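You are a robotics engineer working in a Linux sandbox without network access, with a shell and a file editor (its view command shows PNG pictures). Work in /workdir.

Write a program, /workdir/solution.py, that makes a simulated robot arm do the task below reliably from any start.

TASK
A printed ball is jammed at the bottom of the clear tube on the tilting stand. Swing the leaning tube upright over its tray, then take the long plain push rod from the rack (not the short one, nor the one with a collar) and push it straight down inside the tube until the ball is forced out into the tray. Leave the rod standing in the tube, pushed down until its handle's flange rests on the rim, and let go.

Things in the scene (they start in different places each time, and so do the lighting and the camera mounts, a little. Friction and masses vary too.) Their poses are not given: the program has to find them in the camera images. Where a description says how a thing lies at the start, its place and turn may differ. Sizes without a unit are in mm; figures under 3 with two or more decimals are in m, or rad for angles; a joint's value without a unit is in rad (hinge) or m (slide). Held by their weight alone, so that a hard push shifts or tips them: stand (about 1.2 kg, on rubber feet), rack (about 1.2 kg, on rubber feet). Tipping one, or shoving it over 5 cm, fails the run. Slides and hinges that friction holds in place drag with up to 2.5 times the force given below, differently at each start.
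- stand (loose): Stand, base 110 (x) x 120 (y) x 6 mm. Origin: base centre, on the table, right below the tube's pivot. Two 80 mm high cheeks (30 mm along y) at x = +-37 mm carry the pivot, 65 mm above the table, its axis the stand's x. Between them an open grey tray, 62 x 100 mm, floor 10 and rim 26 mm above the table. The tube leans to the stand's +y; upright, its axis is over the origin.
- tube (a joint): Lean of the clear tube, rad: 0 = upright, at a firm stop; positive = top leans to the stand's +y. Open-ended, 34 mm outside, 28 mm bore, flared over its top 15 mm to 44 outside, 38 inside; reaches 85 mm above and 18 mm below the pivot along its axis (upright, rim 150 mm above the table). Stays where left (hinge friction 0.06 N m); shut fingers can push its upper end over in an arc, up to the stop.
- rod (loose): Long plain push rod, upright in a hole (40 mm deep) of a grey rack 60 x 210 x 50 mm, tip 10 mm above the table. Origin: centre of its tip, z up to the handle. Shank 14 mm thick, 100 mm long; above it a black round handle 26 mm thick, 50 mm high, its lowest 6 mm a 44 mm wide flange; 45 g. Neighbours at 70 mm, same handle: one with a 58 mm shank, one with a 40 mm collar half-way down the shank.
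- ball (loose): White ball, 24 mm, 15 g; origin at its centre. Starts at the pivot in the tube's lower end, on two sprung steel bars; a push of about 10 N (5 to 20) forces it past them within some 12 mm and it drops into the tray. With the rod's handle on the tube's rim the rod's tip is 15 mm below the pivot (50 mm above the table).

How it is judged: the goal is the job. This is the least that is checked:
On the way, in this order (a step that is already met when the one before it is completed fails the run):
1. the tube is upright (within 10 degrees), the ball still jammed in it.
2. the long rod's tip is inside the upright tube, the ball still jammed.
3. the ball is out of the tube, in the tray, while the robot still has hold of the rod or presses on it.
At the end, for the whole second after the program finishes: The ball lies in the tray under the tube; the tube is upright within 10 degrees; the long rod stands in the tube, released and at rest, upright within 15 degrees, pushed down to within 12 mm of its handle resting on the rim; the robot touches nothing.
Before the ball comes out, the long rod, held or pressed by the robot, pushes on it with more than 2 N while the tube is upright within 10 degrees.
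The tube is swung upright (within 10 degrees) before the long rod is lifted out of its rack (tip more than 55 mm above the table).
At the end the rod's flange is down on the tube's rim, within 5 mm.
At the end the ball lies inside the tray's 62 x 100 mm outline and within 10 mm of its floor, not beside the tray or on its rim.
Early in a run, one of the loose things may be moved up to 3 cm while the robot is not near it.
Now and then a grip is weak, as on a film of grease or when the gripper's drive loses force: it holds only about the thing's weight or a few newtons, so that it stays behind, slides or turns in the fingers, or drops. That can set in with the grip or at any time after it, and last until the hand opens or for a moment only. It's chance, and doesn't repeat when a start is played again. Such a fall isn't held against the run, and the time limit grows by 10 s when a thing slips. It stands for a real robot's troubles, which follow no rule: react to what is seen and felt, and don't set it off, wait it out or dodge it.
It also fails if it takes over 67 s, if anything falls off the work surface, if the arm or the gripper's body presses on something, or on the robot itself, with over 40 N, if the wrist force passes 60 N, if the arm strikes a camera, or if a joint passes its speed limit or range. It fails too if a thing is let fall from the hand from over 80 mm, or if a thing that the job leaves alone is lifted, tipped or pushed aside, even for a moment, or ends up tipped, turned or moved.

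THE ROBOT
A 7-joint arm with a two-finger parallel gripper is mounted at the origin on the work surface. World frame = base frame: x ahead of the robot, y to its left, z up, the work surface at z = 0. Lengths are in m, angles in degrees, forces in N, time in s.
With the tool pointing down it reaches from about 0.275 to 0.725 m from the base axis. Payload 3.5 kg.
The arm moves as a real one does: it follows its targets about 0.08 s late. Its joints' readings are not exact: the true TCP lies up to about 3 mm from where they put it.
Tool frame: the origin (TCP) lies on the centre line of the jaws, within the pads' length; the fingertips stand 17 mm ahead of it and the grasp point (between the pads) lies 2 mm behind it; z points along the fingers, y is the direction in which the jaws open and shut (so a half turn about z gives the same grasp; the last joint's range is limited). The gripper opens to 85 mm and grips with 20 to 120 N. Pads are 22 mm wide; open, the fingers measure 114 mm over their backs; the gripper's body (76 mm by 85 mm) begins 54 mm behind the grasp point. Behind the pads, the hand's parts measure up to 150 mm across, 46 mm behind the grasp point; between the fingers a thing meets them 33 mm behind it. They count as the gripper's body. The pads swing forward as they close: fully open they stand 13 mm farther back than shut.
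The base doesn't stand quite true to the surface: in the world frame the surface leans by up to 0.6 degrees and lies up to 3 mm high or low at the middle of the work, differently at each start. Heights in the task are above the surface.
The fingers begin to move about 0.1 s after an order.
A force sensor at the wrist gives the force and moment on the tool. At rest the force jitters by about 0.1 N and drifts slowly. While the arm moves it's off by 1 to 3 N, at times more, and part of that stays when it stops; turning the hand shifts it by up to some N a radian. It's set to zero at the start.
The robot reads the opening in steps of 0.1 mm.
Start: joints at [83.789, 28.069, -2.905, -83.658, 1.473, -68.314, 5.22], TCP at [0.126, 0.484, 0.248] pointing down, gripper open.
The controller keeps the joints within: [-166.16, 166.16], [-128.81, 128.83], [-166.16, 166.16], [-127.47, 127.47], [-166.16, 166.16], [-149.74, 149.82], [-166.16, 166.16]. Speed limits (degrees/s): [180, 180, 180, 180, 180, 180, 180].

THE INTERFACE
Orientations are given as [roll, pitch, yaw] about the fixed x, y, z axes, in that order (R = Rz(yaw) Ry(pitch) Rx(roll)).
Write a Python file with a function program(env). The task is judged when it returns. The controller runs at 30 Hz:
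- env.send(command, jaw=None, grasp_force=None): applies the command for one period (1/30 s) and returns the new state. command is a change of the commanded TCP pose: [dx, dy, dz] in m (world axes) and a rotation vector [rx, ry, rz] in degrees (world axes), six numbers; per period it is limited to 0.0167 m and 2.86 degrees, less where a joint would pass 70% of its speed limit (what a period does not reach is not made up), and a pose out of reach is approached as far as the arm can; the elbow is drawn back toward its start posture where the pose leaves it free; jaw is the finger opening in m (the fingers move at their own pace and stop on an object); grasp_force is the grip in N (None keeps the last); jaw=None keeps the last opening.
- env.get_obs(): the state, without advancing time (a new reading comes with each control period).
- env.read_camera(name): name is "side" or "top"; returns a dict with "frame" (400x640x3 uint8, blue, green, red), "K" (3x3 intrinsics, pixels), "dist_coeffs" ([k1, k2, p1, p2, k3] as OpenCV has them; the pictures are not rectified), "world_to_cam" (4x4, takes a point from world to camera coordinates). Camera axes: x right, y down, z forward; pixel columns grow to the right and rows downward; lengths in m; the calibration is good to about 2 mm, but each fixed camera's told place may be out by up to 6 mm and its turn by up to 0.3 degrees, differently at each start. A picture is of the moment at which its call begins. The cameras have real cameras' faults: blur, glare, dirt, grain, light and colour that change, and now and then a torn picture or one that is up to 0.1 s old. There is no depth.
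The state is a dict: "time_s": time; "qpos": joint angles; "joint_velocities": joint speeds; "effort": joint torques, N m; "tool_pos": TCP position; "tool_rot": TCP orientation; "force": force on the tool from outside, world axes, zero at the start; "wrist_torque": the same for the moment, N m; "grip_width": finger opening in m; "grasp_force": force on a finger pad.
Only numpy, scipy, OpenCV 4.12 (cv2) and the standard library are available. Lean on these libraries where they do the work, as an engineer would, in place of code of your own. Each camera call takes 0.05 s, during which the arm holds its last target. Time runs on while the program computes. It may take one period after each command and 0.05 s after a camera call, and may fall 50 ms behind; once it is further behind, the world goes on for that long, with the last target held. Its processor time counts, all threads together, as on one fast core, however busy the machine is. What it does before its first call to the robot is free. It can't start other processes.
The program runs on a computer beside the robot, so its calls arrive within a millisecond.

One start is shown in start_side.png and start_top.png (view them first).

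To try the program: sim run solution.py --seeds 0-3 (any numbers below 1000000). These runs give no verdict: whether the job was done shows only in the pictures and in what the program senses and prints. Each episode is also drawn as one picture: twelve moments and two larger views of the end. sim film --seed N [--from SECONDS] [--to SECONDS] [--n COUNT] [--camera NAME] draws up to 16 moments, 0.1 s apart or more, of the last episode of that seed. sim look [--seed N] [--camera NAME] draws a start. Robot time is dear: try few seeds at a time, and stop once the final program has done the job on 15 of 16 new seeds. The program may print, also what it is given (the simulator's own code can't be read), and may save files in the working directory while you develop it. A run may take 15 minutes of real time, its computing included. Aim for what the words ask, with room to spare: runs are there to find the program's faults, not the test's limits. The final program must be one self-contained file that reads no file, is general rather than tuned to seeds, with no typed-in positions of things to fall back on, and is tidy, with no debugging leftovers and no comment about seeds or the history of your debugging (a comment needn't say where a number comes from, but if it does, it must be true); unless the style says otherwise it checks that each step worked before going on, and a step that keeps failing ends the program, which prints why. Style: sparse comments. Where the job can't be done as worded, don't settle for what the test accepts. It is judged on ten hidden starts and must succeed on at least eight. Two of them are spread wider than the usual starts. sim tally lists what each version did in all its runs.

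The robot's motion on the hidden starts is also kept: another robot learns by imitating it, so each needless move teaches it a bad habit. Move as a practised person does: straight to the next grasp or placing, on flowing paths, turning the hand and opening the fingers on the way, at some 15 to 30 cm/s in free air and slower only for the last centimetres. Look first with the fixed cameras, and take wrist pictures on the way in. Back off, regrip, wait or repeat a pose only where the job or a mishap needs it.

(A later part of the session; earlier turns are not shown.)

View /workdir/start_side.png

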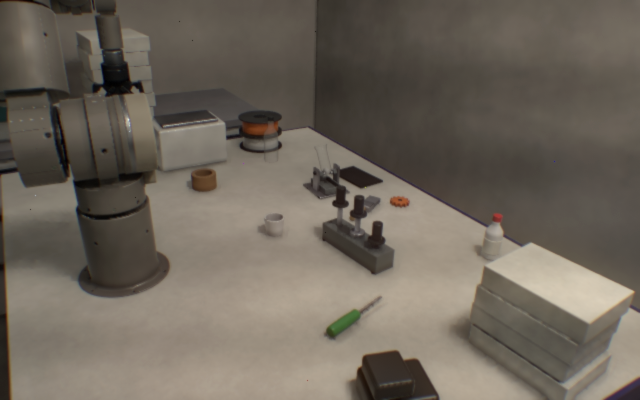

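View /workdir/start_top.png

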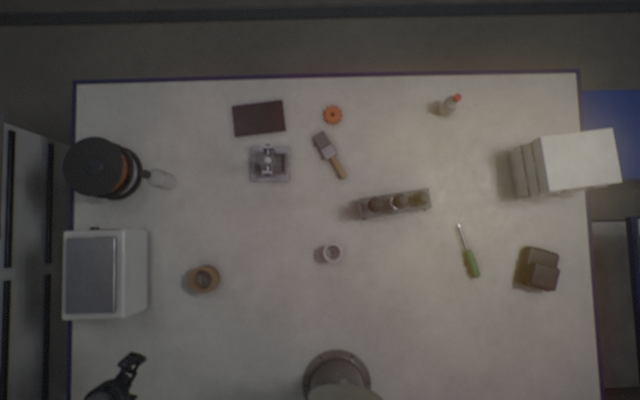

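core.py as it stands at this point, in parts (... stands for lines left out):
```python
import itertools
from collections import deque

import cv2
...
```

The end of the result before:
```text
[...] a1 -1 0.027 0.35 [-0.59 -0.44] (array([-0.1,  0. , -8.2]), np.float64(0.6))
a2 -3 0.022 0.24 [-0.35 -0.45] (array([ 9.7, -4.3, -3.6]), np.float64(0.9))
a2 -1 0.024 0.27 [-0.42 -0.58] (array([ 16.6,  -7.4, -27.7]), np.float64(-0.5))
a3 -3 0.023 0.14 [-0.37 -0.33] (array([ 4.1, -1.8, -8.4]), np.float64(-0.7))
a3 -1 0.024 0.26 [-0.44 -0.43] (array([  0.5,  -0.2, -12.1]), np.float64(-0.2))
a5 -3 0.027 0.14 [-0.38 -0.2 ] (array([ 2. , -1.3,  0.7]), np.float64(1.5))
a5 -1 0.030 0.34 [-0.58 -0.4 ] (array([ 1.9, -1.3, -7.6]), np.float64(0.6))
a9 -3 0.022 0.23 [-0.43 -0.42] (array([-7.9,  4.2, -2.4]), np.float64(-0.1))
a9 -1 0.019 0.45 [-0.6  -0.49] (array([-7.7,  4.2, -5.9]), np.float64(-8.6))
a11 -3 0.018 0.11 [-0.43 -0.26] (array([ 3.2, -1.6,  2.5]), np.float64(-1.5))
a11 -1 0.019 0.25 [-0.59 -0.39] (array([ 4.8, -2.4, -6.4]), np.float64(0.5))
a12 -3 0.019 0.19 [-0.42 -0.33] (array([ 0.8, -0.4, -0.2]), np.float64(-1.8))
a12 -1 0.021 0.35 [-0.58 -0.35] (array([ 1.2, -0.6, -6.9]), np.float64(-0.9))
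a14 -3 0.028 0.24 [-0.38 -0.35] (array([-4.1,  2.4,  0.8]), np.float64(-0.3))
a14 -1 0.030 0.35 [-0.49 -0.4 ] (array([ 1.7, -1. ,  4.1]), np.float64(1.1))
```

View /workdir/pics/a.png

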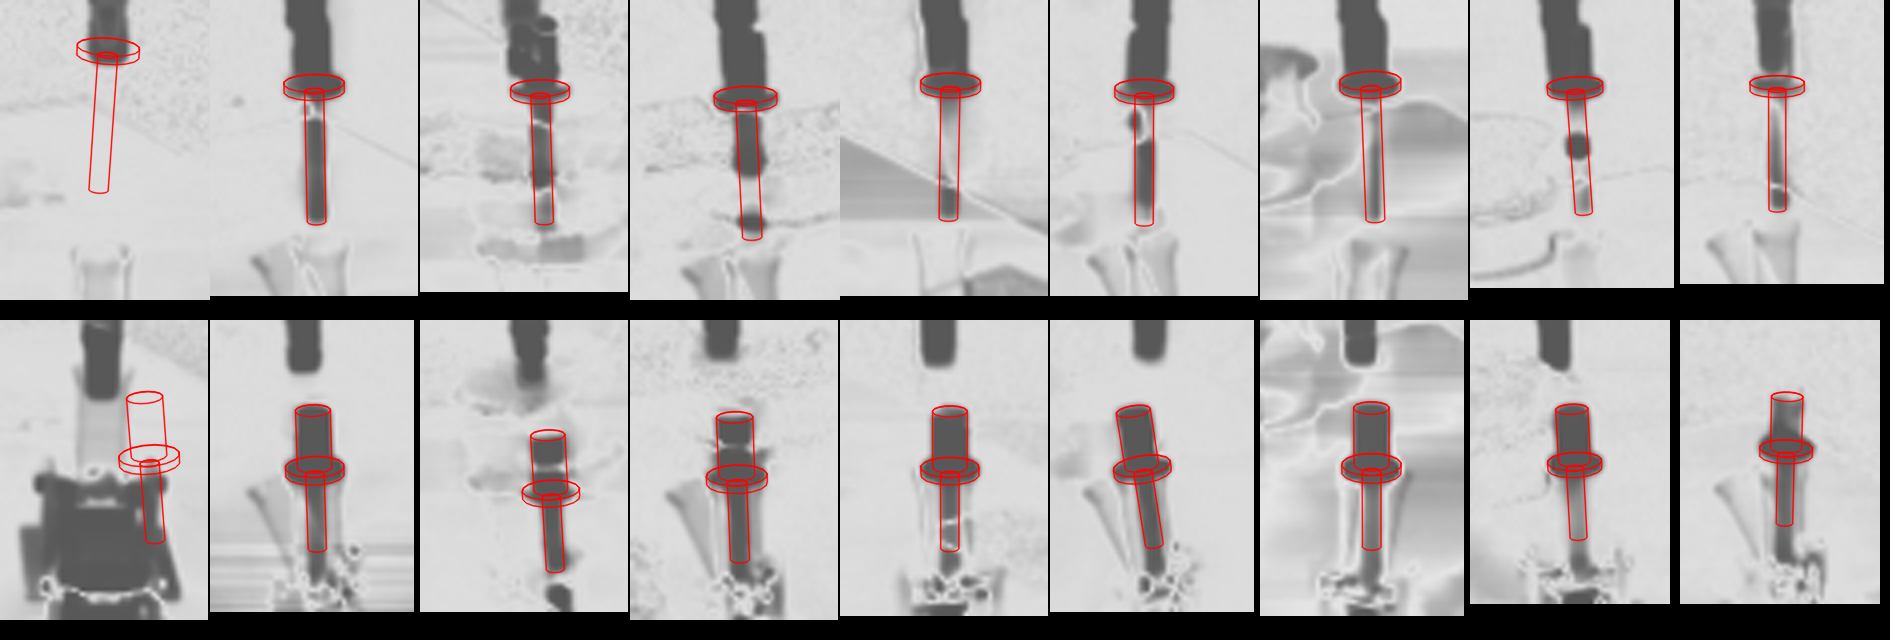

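```bash
cd /workdir; python3 - <<'E'
s=open('vis.py').read()
s=s.replace("    DBG[:] = patch, draw(tilt), moved\n","").replace("DBG=[]\n","")
s=s.replace("uv[i][16:] if eye[2] > mids[i][2] else uv[i][:16]","uv[i][16:] if (eye - mids[i]) @ (pts[16] - pts[0]) > 0 else uv[i][:16]")
s=s.replace("""        self.score = float(1 + np.log(w).sum() / np.log1p((self.seen / 0.05) ** 2).sum())
""","""        contrast = np.log1p((self.seen / 0.05) ** 2).sum() + 1
        self.gain = float(contrast + np.log(w).sum())
        self.score = self.gain / contrast
""")
s=s.replace("        self.score = {}\n","        self.score, self.gain = {}, {}\n").replace("self.score[view.name] = patch.score","self.score[view.name], self.gain[view.name] = patch.score, patch.gain")
s=s.replace("if patch.score > 0.45 * self.score[view.name]:","if patch.gain > 0.45 * self.gain[view.name]:")
s=s.replace("        rack.scores = scores\n","")
s=s.replace('"""The stand or the rack: a model and its pose as the cameras have it."""','"""A model and its pose on the table, as the cameras have it."""')
s=s.replace('''def rack_model(short, collars=()):
    parts = [box("rack", 0, 0, 0, 0.050, 0.060, 0.210, 0)]
    for slot in SLOTS:
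''','''def rod_model(shank=SHANK):
    """The long rod along z, with the underside of its flange at the origin."""
    return handle_model(0, 0) + [disc("shank", 0, 0, -shank, 0, 0.014)]


def rack_model(short, collars=(), empty=None):
    parts = [box("rack", 0, 0, 0, 0.050, 0.060, 0.210, 0)]
    for slot in (s for s in SLOTS if s != empty):
''')
s=s.replace('''    parts = handle_model(0, 0)[:1 + whole] + [disc("shank", 0, 0, -SHANK * (0.6 if whole else 1), 0, 0.014)]
''','''    parts = rod_model(0.06) if whole else [part for part in rod_model() if part[0] != "handle"]
''')
s+='''

def find_lying_rod(top, before, shift):
    """Looks for the rod where the table has turned dark. Returns its flange's place and its axis, or None."""
    darker = before.plan(0.025) - top.plan(0.025)
    r = np.hypot(*plan_grid(16, 0))
    fits = []
    for _, spot in plan_peaks(mean_under(darker, r < 0.015) - mean_under(darker, (r > 0.045) & (r < 0.064)), 4):
        patch = Patch(top, [("", top.project(spot + RING * 0.13))], 0)
        tries = []
        for rise in RESTS:
            lay = Rotation.from_euler("y", np.pi / 2 - rise).as_matrix()
            parts = [(*part[:3], part[3] @ lay.T + [-0.02, 0, RIM_R]) for part in rod_model()]
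            rod = Thing(parts, spot, 0.0)
            tries += [(patch.match(rod.faces(top, yaw), 0), yaw, rod, rise) for yaw in np.arange(24) * np.pi / 12]
        for _, yaw, rod, rise in sorted(tries, key=lambda t: -t[0])[:6]:
            yaw, moved = patch.refine(lambda a: rod.faces(top, a), yaw, patch.slide(rod.faces(top, yaw), 3), 5)
            if patch.tone[patch.names.index("handle")] < -0.2:
                neck = spot - 0.02 * heading(yaw) + RIM_R * UP
                neck = meet([(top.eye, top.ray(top.project(neck) + moved - shift))], RIM_R, 1000)
                fits.append((patch.score, neck, heading(yaw) * np.cos(rise) + UP * np.sin(rise)))
    log('lying', [(round(f[0], 2), f[1].round(3), f[2].round(2)) for f in sorted(fits, key=lambda f: -f[0])[:4]])
    best = max(fits, key=lambda f: f[0], default=(0,))
    return best[1:] if best[0] > 0.06 else None
'''
s=s.replace("SLOTS = (-1, 0, 1)\n","SLOTS = (-1, 0, 1)\nRESTS = np.radians([8.6, -11.6])  # slope of a lying rod: on its flange and tip, or on its flange and handle\n")
open('vis.py','w').write(s)

a=open('act.py').read()
head=a[:a.index("def down(")]
rp=a[a.index("def rounded_path"):a.index("class Arm")].replace("min(radius / (second + 1e-9), 0.5)","min(radius / (second + 1e-9), 0.5 if i + 2 < len(points) else 0.9)")
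head=head.replace("np.radians(65)\n","np.radians(70)\nSHOULDER_Z, WRIST_TO_TCP, SENSOR_TO_TCP, EASY_SPAN = 0.345, 0.344, 0.22, 0.728\nSTILL = np.zeros(3)\n")
open('act.py','w').write(head+'''def hand_rotation(angles):
    """Fingers down, then pitched about the jaws' axis and yawed."""
    return Rotation.from_euler("xyz", [np.pi, *angles])


def capped(v, most):
    return v * min(1, most / (np.linalg.norm(v) + 1e-12))


def reach_excess(point, rot, lever):
    """How far the wrist would lie beyond an easy reach, with its place."""
    wrist = point - rot.apply(lever + WRIST_TO_TCP * UP)
    return np.hypot(*wrist[:2]) - np.sqrt(max(EASY_SPAN ** 2 - (wrist[2] - SHOULDER_Z) ** 2, 0)), wrist


'''+rp+'''class Arm:
    """Steers one point of the hand (the TCP, or the tip of the held rod) and the hand's pitch and yaw.
    Near the end of its reach the hand leans about that point, so the elbow stays bent."""

    def __init__(self, env):
        self.env, self.obs = env, env.get_obs()
        self.pos, self.angles = self.obs["tool_pos"].copy(), np.array([0, np.radians(self.obs["tool_rot"][2])])
        self.lever, self.lean, self.velocity = STILL, STILL, STILL
        self.jaw = self.grip = None
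        self.target, self.target_rot = self.pos.copy(), self.rot
        self.sent = deque([(self.obs["time_s"], STILL, STILL)], maxlen=4)
        self.loads = deque(maxlen=30)
        self.loads.append(np.append(self.obs["force"], self.obs["wrist_torque"]))

    @property
    def rot(self):
        return Rotation.from_euler("xyz", self.obs["tool_rot"], degrees=True)

    @property
    def point(self):
        return self.obs["tool_pos"] + self.rot.apply(self.lever)

    def steer_point(self, lever):
        """Makes another point of the hand, given in the tool frame, the steered one."""
        self.pos = self.pos + self.target_rot.apply(lever - self.lever)
        self.lever = lever

    def load(self, samples=1):
        return np.mean(list(self.loads)[-samples:], axis=0)

    def force(self, zero):
        """The force on the steered point. Its level part comes from the moment, which is far less noisy."""
        _, _, fz, mx, my, _ = self.load() - zero
        x, y, z = self.rot.apply(self.lever + SENSOR_TO_TCP * UP)
        return np.array([(my + x * fz) / z, (y * fz - mx) / z, fz])

    def step(self, pos=None, angles=None):
        pos = self.pos if pos is None else pos
        self.pos, self.velocity = pos, (pos - self.pos) / DT
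        self.angles = self.angles if angles is None else angles
        rot = hand_rotation(self.angles)
        excess, wrist = reach_excess(pos, rot, self.lever)
        lean = 0.008 * np.logaddexp(0, excess / 0.008) / max(wrist[2] - pos[2], 0.25)
        self.lean = self.lean + capped(lean * unit(np.cross(wrist, UP)) - self.lean, 0.5 * DT)
        rot = Rotation.from_rotvec(self.lean) * rot
        shift = capped(pos - rot.apply(self.lever) - self.target, 0.016)
        turn = capped((rot * self.target_rot.inv()).as_rotvec(), 0.049)
        self.obs = self.env.send(np.append(shift, np.degrees(turn)), jaw=self.jaw, grasp_force=self.grip)
        self.target, self.target_rot = self.target + shift, Rotation.from_rotvec(turn) * self.target_rot
        self.sent.append((self.obs["time_s"], shift, turn))
        self.loads.append(np.append(self.obs["force"], self.obs["wrist_torque"]))

    def track(self):
        """Orders are relative, and the controller may cut them: in free air, pulls the reckoned target
        toward what the arm's reading and its lag imply."""
        pending = [(np.clip((t + LAG - self.obs["time_s"]) / DT, 0, 1), shift, turn) for t, shift, turn in self.sent]
        miss = self.obs["tool_pos"] + sum(k * shift for k, shift, _ in pending) - self.target
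        twist = (self.rot * self.target_rot.inv()).as_rotvec() + sum(k * turn for k, _, turn in pending)
        self.target = self.target + 0.03 * miss + 0.2 * (miss - capped(miss, 0.005))
        self.target_rot = Rotation.from_rotvec(0.03 * twist + 0.2 * (twist - capped(twist, 0.03))) * self.target_rot

    def steer(self, velocity, accel=ACCEL):
        self.step(self.pos + (self.velocity + capped(velocity - self.velocity, accel * DT)) * DT)

    def brake(self):
        while np.linalg.norm(self.velocity) > 1e-6:
            self.steer(STILL, 1.5)

    def hold(self, ticks):
        for _ in range(ticks):
            self.step()

    def move(self, legs, angles=None, end_speed=0.0, radius=0.06, turn=(0.0, 0.85), watch=None):
        """Flows through legs of (point, speed), turning over the given share of the way. watch(distance left)
        is called each period; the move ends early, returning False, when it gives True."""
        path, limit = rounded_path([self.pos] + [p for p, _ in legs], [v for _, v in legs], radius)
        if len(path) < 2:
            return True
        ds = np.linalg.norm(np.diff(path, axis=0), axis=1)
        s = np.append(0, np.cumsum(ds))
        bend = np.linalg.norm(np.diff(np.diff(path, axis=0) / ds[:, None], axis=0), axis=1) * 2 / (ds[1:] + ds[:-1])
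        limit[1:-1] = np.minimum(limit[1:-1], np.sqrt(1.5 * ACCEL / (bend + 1e-6)))
        start = self.angles
        swing = np.zeros(2) if angles is None else angles - start
        share = np.clip((s / s[-1] - turn[0]) / (turn[1] - turn[0]), 0, 1)
        share = share * share * (3 - 2 * share)
        limit = np.minimum(limit, TURN_RATE / (np.gradient(share, s) * np.linalg.norm(swing) + 1e-6))
        limit[-1] = end_speed
        for i in range(len(ds) - 1, -1, -1):
            limit[i] = min(limit[i], np.sqrt(limit[i + 1] ** 2 + 2 * ACCEL * ds[i]))
        done, speed = 0.0, np.linalg.norm(self.velocity)
        while done < s[-1]:
            speed = max(min(speed + ACCEL * DT, np.interp(done + speed * DT / 2, s, limit)), 0.005)
            done = min(done + speed * DT, s[-1])
            self.step(np.array([np.interp(done, s, axis) for axis in path.T]), start + swing * np.interp(done, s, share))
            self.track()
            if watch and watch(s[-1] - done):
                return False
        self.velocity = unit(path[-1] - path[-2]) * end_speed
        return True


def give_way(force, deadband, gain=0.004):
    """A level velocity that yields to the part of a force beyond the deadband."""
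    level = force * LEVEL
    return capped((level - capped(level, deadband)) * gain, 0.025)


def at_height(point, z):
    return np.append(point[:2], z)


# ---------------------------------------------------------------- the job

FINGER_BACK = 0.008  # from the TCP to the back of a shut finger
GRIP_ABOVE_NECK = 0.029  # the fingertips end just above the flange, which backs the push if the grip slides
OPEN, GRIP, WEAK = 0.056, 60, 20
TRAVEL_Z, CARRY_Z, HOVER_Z = 0.215, 0.205, 0.180
SEATED_Z = RIM_Z - SHANK


class Job:
    def __init__(self, env):
        self.env, self.arm = env, Arm(env)
        self.home = self.arm.pos, self.arm.angles
        self.offset = STILL  # from where the cameras put a thing to where the arm feels it

    def look(self, *names, shots=1):
        return [View(name, [self.env.read_camera(name) for _ in range(shots)]) for name in names]

    def survey(self):
        self.stand = self.rack = None
        collar = Counter()
        for shots in (1, 3, 3):
            self.top, self.side = self.look("top", "side", shots=shots)
            self.stand = self.stand or find_stand(self.top, self.side)
            self.rack = self.rack or find_rack(self.top, self.side)
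            if self.rack:
                collar.update(collar_evidence(self.top, self.rack))
                collar.update(collar_evidence(self.side, self.rack))
            if self.stand and self.rack and np.ptp(list(collar.values())) > 0.45:
                break
        if not (self.stand and self.rack):
            raise Failure("the stand and the rack were not both found")
        self.slot = min(collar, key=collar.get)
        # With the jaws along the side camera's line of sight, it sees any slide or turn of the rod between them.
        self.carry_yaw = bearing(self.stand.pos - self.side.eye) - np.pi / 2
        log('survey', self.stand.pos.round(3), np.degrees(self.stand.yaw).round(), self.rack.pos.round(3), np.degrees(self.rack.yaw).round(), self.rack.short, {k: round(float(v), 2) for k, v in collar.items()})

    def withdraw(self):
        """Back to the start pose, where the arm hides nothing from the cameras."""
        arm = self.arm
        arm.steer_point(STILL)
        arm.move([(at_height(arm.pos, max(arm.pos[2], 0.27)), FREE), (self.home[0], FREE)], self.home[1], turn=(0.15, 1.0))

    def approach(self, thing, plan, glance_at, watch=lambda left: False, **how):
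        """Follows plan(), glancing at the thing on the way in and aiming anew if it has been moved."""
        arm, glanced, moved = self.arm, False, False

        def glance(left):
            nonlocal glanced, moved
            if not glanced and left < glance_at:
                seen = thing.sight(self.look("side"))
                log('glance', seen and ((seen[0] - thing.pos) * 1e3).round(1))
                glanced, moved = True, seen is None or np.linalg.norm(seen[0] - thing.pos) > 0.005
            return moved or watch(left)

        arrived = arm.move(*plan(), watch=glance, **how)
        if not moved:
            return arrived
        arm.brake()
        seen = thing.sight(self.look("top", "side"))
        if seen is None:
            self.withdraw()
            found = (find_stand if thing is self.stand else find_rack)(*self.look("top", "side", shots=3))
            if found is None:
                raise Failure("lost sight of the stand or the rack")
            seen = found.pos, thing.yaw + wrap(found.yaw - thing.yaw, np.pi)
        log('MOVED', (seen[0] - thing.pos).round(4), np.degrees(seen[1] - thing.yaw))
        thing.pos, thing.yaw = seen
        return arm.move(*plan(), watch=watch, **{**how, "turn": (0.0, 0.5)})

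    # ------------------------------------------------------------ the tube

    def swing_tube(self):
        for attempt in range(4):
            outcome = self.push_tube(deeper=0.004 * (attempt > 0), expect_drag=attempt == 0)
            if outcome == "upright":
                return
            print(f"Swinging the tube: {outcome}")
            self.arm.brake()
            self.arm.move(self.leave_tube())
            if outcome == "nothing felt" and attempt > 0:
                self.stand.yaw = wrap(self.stand.yaw + np.pi)
        raise Failure("the tube could not be swung to its stop")

    def leave_tube(self):
        clear = self.arm.pos + 0.008 * rot_z(self.stand.yaw)[:, 1]
        return [(clear + 0.008 * UP, 0.12), (at_height(clear, TRAVEL_Z), FREE)]

    def push_tube(self, deeper, expect_drag):
        """The back of the shut fingers carries the rim's lower edge along its arc until the stop is felt."""
        arm, stand = self.arm, self.stand
        leans = np.radians(np.arange(0, 51, 2))
        arc_y = TUBE_LEN * np.sin(leans) + RIM_R * np.cos(leans) + FINGER_BACK
        arc_z = PIVOT_Z + TUBE_LEN * np.cos(leans) - RIM_R * np.sin(leans) - 0.006 * leans - deeper

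        def plan():
            first = stand.pos + rot_z(stand.yaw) @ [0, arc_y[-1], arc_z[-1]]
            entry = first + rot_z(stand.yaw) @ [0, 0.020, -0.004]
            legs = [(at_height(entry, min(arm.pos[2], TRAVEL_Z)), FREE), (entry, 0.2), (first, 0.08)]
            return legs, np.array([0, wrap(stand.yaw, np.pi)])

        arm.jaw = 0.0
        self.approach(stand, plan, 0.16, end_speed=0.05, turn=(0.0, 0.75))
        outward, zero = rot_z(stand.yaw)[:, 1], arm.load(10)
        drag, lift = [], 0.0
        while True:
            y = (arm.pos - stand.pos) @ outward
            ahead = np.array([-0.004, np.interp(y - 0.004, arc_y, arc_z) + stand.pos[2] + lift - arm.pos[2]])
            ahead = unit(ahead) * np.interp(y - arc_y[0], [0.008, 0.020], [0.02, 0.09])
            arm.steer(ahead[0] * outward + ahead[1] * UP)
            force = arm.force(zero)
            drag.append(force @ outward)
            lift = min(lift + 0.0002 * max(force[2] - 2.5, 0), 0.006)
            short = (arm.point - stand.pos) @ outward - arc_y[0]
            usual = np.median(drag[-9:])
            if short < 0.013 and drag[-1] > max(usual + 1.2, 2.4):
                break
            if drag[-1] > 7 or force[2] > 12:
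                return "it jammed"
            if short < -0.018:
                return "nothing felt" if max(drag) < 0.5 else "no stop felt"
        log('stop %.1f' % (short * 1e3), np.round(drag[-8:], 1), 'max %.1f' % max(drag[:-3]), 'lift %.1f' % (lift * 1e3), 'n', np.sum(np.array(drag) > 0.35))
        if expect_drag and np.sum(np.array(drag) > 0.35) < 9:
            return "its rim was missed"
        self.offset = outward * (short + 0.0005)
        arm.velocity = STILL
        return "upright"

    # ------------------------------------------------------------ taking the rod

    def entering(self, depth):
        """A watch for the way in to a grasp: opens the jaws, and stops if the fingers land on something."""
        zero = None

        def watch(left):
            nonlocal zero
            if self.arm.point[2] > 0.185:
                self.arm.jaw = OPEN
            if left > depth or zero is None:
                zero = self.arm.load(5)
            return self.arm.force(zero)[2] > 7

        return watch

    def close_on_rod(self, tip):
        """Shuts the jaws, yielding sideways as they centre, then steers the tip. True if the handle is held firmly."""
        arm = self.arm
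        arm.jaw, arm.grip = 0.0, GRIP
        arm.hold(4)
        zero, start, gripped = arm.load(2), arm.pos, 0
        for _ in range(24):
            force = arm.force(zero)
            gripped += arm.obs["grip_width"] < 0.029
            if gripped > 2 and np.linalg.norm(force[:2]) < 1.2 or gripped > 12:
                break
            arm.step(arm.pos + give_way(force, 0.6) * DT)
        self.yielded = arm.pos - start
        log('closed', arm.obs['grip_width'], arm.obs['grasp_force'], (self.yielded * 1e3).round(1), gripped, force.round(1))
        if not self.holding() or arm.obs["grasp_force"] < WEAK:
            return False
        arm.steer_point(arm.target_rot.inv().apply(tip - start))
        return True

    def holding(self):
        return 0.019 < self.arm.obs["grip_width"] < 0.031

    def let_go(self):
        self.arm.steer_point(STILL)
        self.arm.jaw = OPEN
        for _ in range(20):
            self.arm.step()
            if self.arm.obs["grip_width"] > 0.036:
                break

    def grasp(self, tip):
        """Closes on the handle, once more if the grip is weak."""
        for _ in range(3):
            if self.close_on_rod(tip):
                return True
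            found = self.holding()
            self.let_go()
            if not found:
                break
        return False

    def take_from_rack(self, after_swing):
        arm, rack = self.arm, self.rack
        tip = None

        def plan():
            nonlocal tip
            tip = rack.pos + self.offset + rot_z(rack.yaw) @ [0, self.slot * PITCH, TIP_Z]
            grip = tip + (SHANK + GRIP_ABOVE_NECK) * UP
            legs = [(grip + 0.03 * UP, 0.2), (grip, 0.08)]
            if np.linalg.norm((grip - arm.pos)[:2]) > 0.006 or arm.pos[2] < grip[2] + 0.04:
                legs.insert(0, (at_height(grip, TRAVEL_Z), FREE))
            if after_swing and arm.pos[2] < 0.18:
                legs[:0] = self.leave_tube()
            across = wrap(rack.yaw + np.pi / 2 - self.carry_yaw, np.pi)
            return legs, np.array([0, self.carry_yaw + across - np.clip(across, -0.5, 0.5)])

        if not self.approach(rack, plan, 0.13, self.entering(0.05), radius=0.045, turn=(0.1, 0.8)):
            arm.brake()
            return False
        if not self.grasp(tip):
            return False
        self.offset = self.offset + self.yielded
        return True

    def take_from_tube(self, neck, axis):
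        arm = self.arm
        grip = neck + GRIP_ABOVE_NECK * axis
        tilt = np.arcsin(axis @ heading(self.carry_yaw))
        above = at_height(grip, max(grip[2] + 0.06, min(arm.pos[2], 0.28)))
        arm.move([(above, FREE)], np.array([tilt, self.carry_yaw]))
        if not (arm.move([(grip + 0.03 * UP, 0.2), (grip, 0.08)], watch=self.entering(0.05)) and self.grasp(neck - SHANK * axis)):
            return False
        arm.move([(at_height(self.tube_axis(), arm.pos[2] + 0.004), 0.05)], np.array([0, self.carry_yaw]))
        return True

    def take_from_table(self, neck, axis):
        """Takes the lying rod from its handle's end with a slanted hand. Returns the angles that stand it up."""
        arm = self.arm
        yaw = bearing(neck) + wrap(bearing(axis) - bearing(neck))
        grip = neck + (GRIP_ABOVE_NECK + 0.002) * axis
        grip[2] = max(grip[2] + 0.003, neck[2] + 0.004)
        for pitch in np.radians([35, 30, 25, 20, 15, 10]):
            if reach_excess(grip + 0.05 * UP, hand_rotation([pitch, yaw]), STILL)[0] < -0.01:
                break
        angles, upright = np.array([pitch, yaw]), np.array([pitch - np.arccos(axis[2]), self.carry_yaw])
        if abs(yaw - bearing(neck)) > np.radians(145):
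            angles, upright = np.array([-pitch, yaw - np.copysign(np.pi, yaw - bearing(neck))]), upright * [-1, 1] + [0, np.pi]
        back = grip - 0.06 * hand_rotation(angles).apply(UP)
        legs = [(at_height(back, 0.25), FREE), (back, 0.2), (grip, 0.06)]
        log('table', np.degrees(angles).round(), np.degrees(upright).round())
        if not arm.move(legs, angles, turn=(0.0, 0.7), watch=self.entering(0.2)):
            arm.brake()
            arm.move([(arm.pos + 0.006 * UP, 0.05)])
            if np.linalg.norm(arm.point - grip) > 0.012:
                return None
        return upright if self.grasp(neck - SHANK * axis) else None

    # ------------------------------------------------------------ using the rod

    def tube_axis(self):
        return self.stand.pos + self.offset

    def carry(self, upright=None):
        """Brings the rod's tip over the tube, from the rack or, given the angles that stand it up, from the table.
        Returns None when it is there, else where the rod is thought to be."""
        arm, start = self.arm, self.arm.pos
        axis = self.tube_axis()
        legs = [(start + 0.045 * UP, 0.16), (at_height(start, CARRY_Z), FREE),
                (at_height(axis, CARRY_Z), FREE), (axis + HOVER_Z * UP, 0.12)]
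        risen = 0.15 / (0.22 + np.linalg.norm((axis - start)[:2]))
        angles = np.array([0, self.carry_yaw]) if upright is None else upright
        may_return = upright is None

        def over_hole():
            return may_return and np.linalg.norm((arm.pos - start)[:2]) < 0.001

        def watch(left):
            return not self.holding() or arm.obs["grasp_force"] < WEAK and over_hole()

        while not arm.move(legs, angles, end_speed=0.05, radius=0.07, turn=(risen, 0.93), watch=watch):
            stayed = over_hole() and arm.point[2] < 0.10
            arm.brake()
            if not self.holding():
                return "rack" if stayed else "unknown"
            zero = arm.load(5)
            arm.move([(start + 0.06 * UP, 0.2)] * int(arm.pos[2] > start[2] + 0.07) + [(start, 0.07)],
                     watch=lambda left: not self.holding() or arm.force(zero)[2] > 4)
            arm.brake()
            if arm.point[2] < 0.045 or not self.holding():
                return "rack"
            legs, may_return = legs[1:], False
        return None

    def aim(self):
        """Measures the rod against the stand in the side view, and brings its tip to the mouth of the tube."""
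        arm, stand = self.arm, self.stand
        for _ in range(3):
            tcp, rot, neck = arm.obs["tool_pos"], arm.rot, arm.point + SHANK * UP
            side, = self.look("side")
            rod = see_standing_rod(side, self.side, stand.shift["side"], neck - self.offset, whole=False)
            if rod:
                break
            arm.brake()
        angles = arm.angles
        if rod:
            tip = rod[0] + self.offset - SHANK * rod[1]
            lean = Rotation.from_rotvec(arm.lean).apply(UP)
            tilt = np.arcsin((rod[1] - lean) @ heading(angles[1]))
            log('aim', ((tip - tcp - rot.apply(arm.lever)) * 1e3).round(1), np.degrees(tilt).round(1), 'lean', np.degrees(np.linalg.norm(arm.lean)).round(1))
            arm.steer_point(rot.inv().apply(tip - tcp))
            angles = angles - [tilt * (abs(tilt) > 0.04), 0]
        seen = stand.sight([side])
        if seen and np.linalg.norm(seen[0] - stand.pos) > 0.008:
            log('STAND MOVED', seen[0] - stand.pos)
            stand.pos, stand.yaw = seen
        mouth = self.tube_axis() + (RIM_Z + 0.008) * UP
        over = at_height(mouth, max((arm.pos[2] + mouth[2]) / 2, mouth[2] + 0.004))
        arm.move([(over, 0.1), (mouth, 0.07)], angles, end_speed=0.07, watch=lambda left: not self.holding())

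    def push_rod(self):
        """Feeds the rod down, through the ball's resistance, until its flange meets the rim."""
        arm, zero = self.arm, self.arm.load(8)
        floor = self.tube_axis()[2]
        peak, ball_out, stuck = 0.0, False, 0
        while self.holding():
            force, tip = arm.force(zero), arm.point[2] - floor
            if tip > PIVOT_Z + 0.055:
                stuck += force[2] > 4
                if stuck > 12 or force[2] > 15:
                    return "blocked"
                speed = 0.07 * np.clip(1.6 - force[2] / 2.5, -0.15, 1)
            else:
                peak = max(peak, force[2])
                ball_out |= bool(peak > 3.5 and (arm.load(3) - zero)[2] < min(0.4 * peak, 2.5))
                if force[2] > (4 if ball_out and tip < SEATED_Z + 0.008 else 28):
                    log('rim %.1f' % (tip * 1e3), ball_out, 'peak %.1f' % peak, ((arm.point - self.tube_axis()) * 1e3).round(1))
                    arm.step(at_height(arm.pos, arm.point[2] - 0.0005))
                    return "seated" if tip < SEATED_Z + 0.012 else "blocked"
                if tip < SEATED_Z - 0.04:
                    return "blocked"
                speed = np.interp(tip - SEATED_Z, [0.004, 0.010, 0.036, 0.048], [0.016, 0.03, 0.03, 0.09])
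                speed *= np.clip(1.2 - force[2] / 25, 0.25, 1)
            free = force[2] < 3 or tip > PIVOT_Z + 0.055
            arm.steer(free * give_way(force, 0.6 + abs(arm.angles[0]), 0.008) - speed * UP, 1.2)
        return "dropped"

    def insert(self):
        """Returns when the rod is seated or has left the fingers."""
        arm = self.arm
        for nudge in (0.0, 0.009, -0.018, 0.027):
            self.offset = self.offset + nudge * heading(self.carry_yaw + np.pi / 2)
            self.aim()
            if self.push_rod() != "blocked":
                return
            print("The rod did not go down the tube; aiming again")
            arm.velocity = STILL
            arm.move([(at_height(arm.pos, max(HOVER_Z, arm.pos[2] + 0.02)), 0.15)])
        raise Failure("the rod would not go down the tube")

    def release(self):
        """Lets go, and draws the fingers clear of a handle that may stand on the ball."""
        arm = self.arm
        seated = self.holding()
        arm.velocity = arm.velocity * (not seated)
        arm.brake()
        self.let_go()
        clear = arm.pos - 0.03 * arm.rot.apply(UP)
        arm.move([(clear, 0.2), (at_height(clear, max(clear[2] + 0.005, 0.245 if seated else 0.27)), FREE)])

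    def rod_in_tube(self):
        stand = self.stand
        for shots in (1, 3):
            rod = see_standing_rod(*self.look("side", shots=shots), self.side, stand.shift["side"], stand.pos + 0.162 * UP, whole=True)
            log('in tube', rod and (((rod[0] - stand.pos) * 1e3).round(1), np.degrees(np.arccos(rod[1][2])).round(1)))
            if rod and np.linalg.norm((rod[0] - stand.pos)[:2]) < 0.022 and abs(rod[0][2] - stand.pos[2] - 0.162) < 0.024:
                return rod[0] + self.offset, rod[1]
        return None

    def search_for_rod(self):
        """Clears the cameras' view. Returns the place and axis of a lying rod, or None if it stands in the rack."""
        self.withdraw()
        rack = self.rack
        for _ in range(2):
            views = self.look("top", "side", shots=3)
            gain = 0.0
            for view in views:
                patch = Patch(view, rack.faces(view))
                for sign, parts in ((1, rack.parts), (-1, rack_model(rack.short, empty=self.slot))):
                    gain += sign * patch.match(rack.faces(view, parts=parts), rack.shift[view.name])
            log('in rack', gain)
            if gain > 0:
                return None
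            rod = find_lying_rod(views[0], self.top, (rack.shift["top"] + self.stand.shift["top"]) / 2)
            if rod:
                return rod[0] + self.offset + UP * (rack.pos[2] + self.stand.pos[2]) / 2, rod[1]
        raise Failure("the rod fell and was not found")

    def run(self):
        self.survey()
        self.swing_tube()
        where, rod = "rack", None
        for attempt in range(6):
            if where == "tube":
                if self.take_from_tube(*rod):
                    self.push_rod()
                where = None
            elif where == "rack":
                where = self.carry() if self.take_from_rack(attempt == 0) else "unknown"
                if where is None:
                    self.insert()
            else:
                upright = self.take_from_table(*rod)
                where = "unknown" if upright is None else self.carry(upright)
                if where is None:
                    self.insert()
            if where == "rack":
                print("The grip was weak and the rod is in the rack; taking it again")
                if self.regrip_in_rack():
                    pass
                continue
            self.release()
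            rod = self.rod_in_tube()
            if rod and rod[0][2] - self.stand.pos[2] < RIM_Z + 0.009:
                print("Done: the rod stands in the tube with its flange on the rim")
                return
            if rod:
                print("The rod stands too high in the tube; pushing again")
                where = "tube"
            else:
                print("The rod is not in the tube; looking for it")
                rod = self.search_for_rod()
                where = "table" if rod else "rack"
        raise Failure("the rod kept slipping")


def program(env):
    try:
        Job(env).run()
    except Failure as why:
        print("Stopped:", why)
''')
s=open('vis.py').read()
s=s.replace('UP = np.array([0.0, 0.0, 1.0])','UP, LEVEL = np.array([0.0, 0.0, 1.0]), np.array([1.0, 1.0, 0.0])')
s=s.replace('def rot_z(a):','def bearing(v):\n    return np.arctan2(v[1], v[0])\n\n\ndef rot_z(a):')
s=s.replace('''            seen = [collar_evidence(view, rack) for view in (top, side)]
            rack.collar = {slot: seen[0][slot] + seen[1][slot] for slot in seen[0]}
''','')
open('vis.py','w').write(s)
a=open('act.py').read()
# regrip in the rack: open, go straight to the grip height, close again
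a=a.replace('''                if self.regrip_in_rack():
                    pass
                continue
''','''                continue
''')
i=a.index("    def take_from_rack");j=a.index("    def take_from_tube")
a=a[:i]+'''    def take_from_rack(self, after_swing):
        arm, rack = self.arm, self.rack

        def tip():
            return rack.pos + self.offset + rot_z(rack.yaw) @ [0, self.slot * PITCH, TIP_Z]

        def plan():
            grip = tip() + (SHANK + GRIP_ABOVE_NECK) * UP
            legs = self.leave_tube() if after_swing and arm.pos[2] < 0.18 else []
            legs += [(at_height(grip, TRAVEL_Z), FREE), (grip + 0.025 * UP, 0.2), (grip, 0.08)]
            across = wrap(rack.yaw + np.pi / 2 - self.carry_yaw, np.pi)
            return legs, np.array([0, self.carry_yaw + across - np.clip(across, -0.5, 0.5)])

        if np.linalg.norm((tip() - arm.pos)[:2]) < 0.006:
            self.let_go()
            arrived = arm.move([(tip() + (SHANK + GRIP_ABOVE_NECK) * UP, 0.1)], watch=self.entering(1.0))
        else:
            arrived = self.approach(rack, plan, 0.13, self.entering(0.05), radius=0.045, turn=(0.1, 0.8))
        arm.brake()
        if not (arrived and self.grasp(tip())):
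            return False
        self.offset = self.offset + self.yielded
        return True

'''+a[j:]
open('act.py','w').write(a)
E
sed -i 's/from collections import deque/from collections import Counter, deque/' mk.sh; sh mk.sh; sh go.sh b 2 9 14 0; python3 pl.py b2 b9 b14 b0; python3 zs.py b2 b9 b14 b0
```

View /workdir/pics/p.png

View /workdir/pics/z.png

```text
seed 2: ran (15.47 s, 0.24 s of it while the program computed)
  peaks (forces smoothed over 0.04 s; joint_speed as a share of its limit): {'wrist_N': 24.45, 'joint_speed': 0.24}
    0.34 survey [0.466 0.25  0.   ] -2.0 [ 0.576 -0.16   0.   ] -10.0 0 {-1: -0.37, 1: 1.31}
    1.86 glance [0.2 0.3 0. ]
    4.56 stop -5.8 [1.3 1.3 1.3 1.3 1.3 1.2 1.2 2.8] max 3.8 lift 2.9 n 42
    6.71 glance [ 0.1 -0.   0. ]
    8.14 closed 0.024633000000000002 58.4676468372345 [-2.4 -0.5  0. ] 8 [-1.  -0.5  2.1]
    10.99 aim [-0.9  0.4  4.2] 0.3 lean 0.0
    13.22 rim 57.5 True peak 6.7 [-0.5  1.  57.5]
    14.18 in tube (array([-3.000e-01,  1.000e-01,  1.569e+02]), np.float64(0.2))
    Done: the rod stands in the tube with its flange on the rim
seed 2 drawn, picture: /workdir/pics/film_28_2.png
seed 9: ran (15.82 s, 0.22 s of it while the program computed)
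  peaks (forces smoothed over 0.04 s; joint_speed as a share of its limit): {'wrist_N': 18.01, 'joint_speed': 0.41}
    0.32 survey [ 0.573  0.18  -0.001] 18.0 [ 0.534 -0.283 -0.001] -39.0 -1 {0: 0.2, 1: 0.75}
    2.03 glance [ 0.  -0.2  0. ]
    4.53 stop -2.1 [0.9 0.8 1.  1.  0.9 0.9 1.8 3.6] max 1.2 lift 0.0 n 38
    6.62 glance [0.1 0.1 0. ]
    8.08 closed 0.024752 58.20887088775635 [ 1.1 -2.1  0. ] 10 [ 0.7 -0.6 -1.3]
    10.87 aim [-5.6  3.   2.8] 1.0 lean 0.0
    13.53 rim 49.9 True peak 7.9 [ 0.4  0.5 49.9]
    14.52 in tube (array([  1.7,  -0.9, 152.7]), np.float64(0.1))
    Done: the rod stands in the tube with its flange on the rim
seed 9 drawn, picture: /workdir/pics/film_29_9.png
seed 14: ran (16.33 s, 0.53 s of it while the program computed)
  peaks (forces smoothed over 0.04 s; joint_speed as a share of its limit): {'wrist_N': 15.76, 'joint_speed': 0.33}
    0.63 survey [ 0.658  0.262 -0.001] 21.0 [ 0.566 -0.281 -0.001] -4.0 -1 {0: 1.06, 1: -0.29}
    2.52 glance [0.8 1.3 0. ]
    4.98 stop -1.8 [1.5 1.5 1.6 1.6 1.7 1.7 1.7 3.3] max 1.8 lift 0.0 n 36
    7.17 glance [-0.1 -0.2  0. ]
    8.47 closed 0.024752 58.73170495033264 [-0.1 -0.   0. ] 3 [0.2 0.1 0.4]
    11.32 aim [ 0.  -0.   0.9] -1.8 lean 5.8
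    14.02 rim 48.4 True peak 7.3 [ 0.2  1.  48.4]
    15.03 in tube (array([ -2.6,   1.5, 147.7]), np.float64(0.7))
    Done: the rod stands in the tube with its flange on the rim
seed 14 drawn, picture: /workdir/pics/film_30_14.png
seed 0: ran (15.81 s, 0.21 s of it while the program computed)
  peaks (forces smoothed over 0.04 s; joint_speed as a share of its limit): {'wrist_N': 17.7, 'joint_speed': 0.23}
    0.31 survey [ 0.553  0.061 -0.001] -26.0 [ 0.522 -0.221 -0.001] -22.0 1 {-1: 0.0, 0: 1.7}
    2.52 glance [0.3 0.7 0. ]
    4.96 stop -0.5 [0.6 0.5 0.6 0.7 0.6 0.7 0.8 2.6] max 1.2 lift 0.0 n 37
    6.64 glance [0.2 0.3 0. ]
    8.18 closed 0.025585 15.075352191925049 [-2.3 -0.2  0. ] 12 [-0.9 -0.1 -0.4]
    8.74 closed 0.024752 58.760910630226135 [-0.1  0.   0. ] 3 [-0.1  0.1 -0.2]
    11.12 aim [ 2.7 -1.6  1.9] 0.6 lean 0.0
    13.53 rim 53.4 True peak 8.3 [ 0.4  0.9 53.4]
    14.51 in tube (array([  0.9,  -0.5, 153.9]), np.float64(0.1))
    Done: the rod stands in the tube with its flange on the rim
seed 0 drawn, picture: /workdir/pics/film_31_0.png
```

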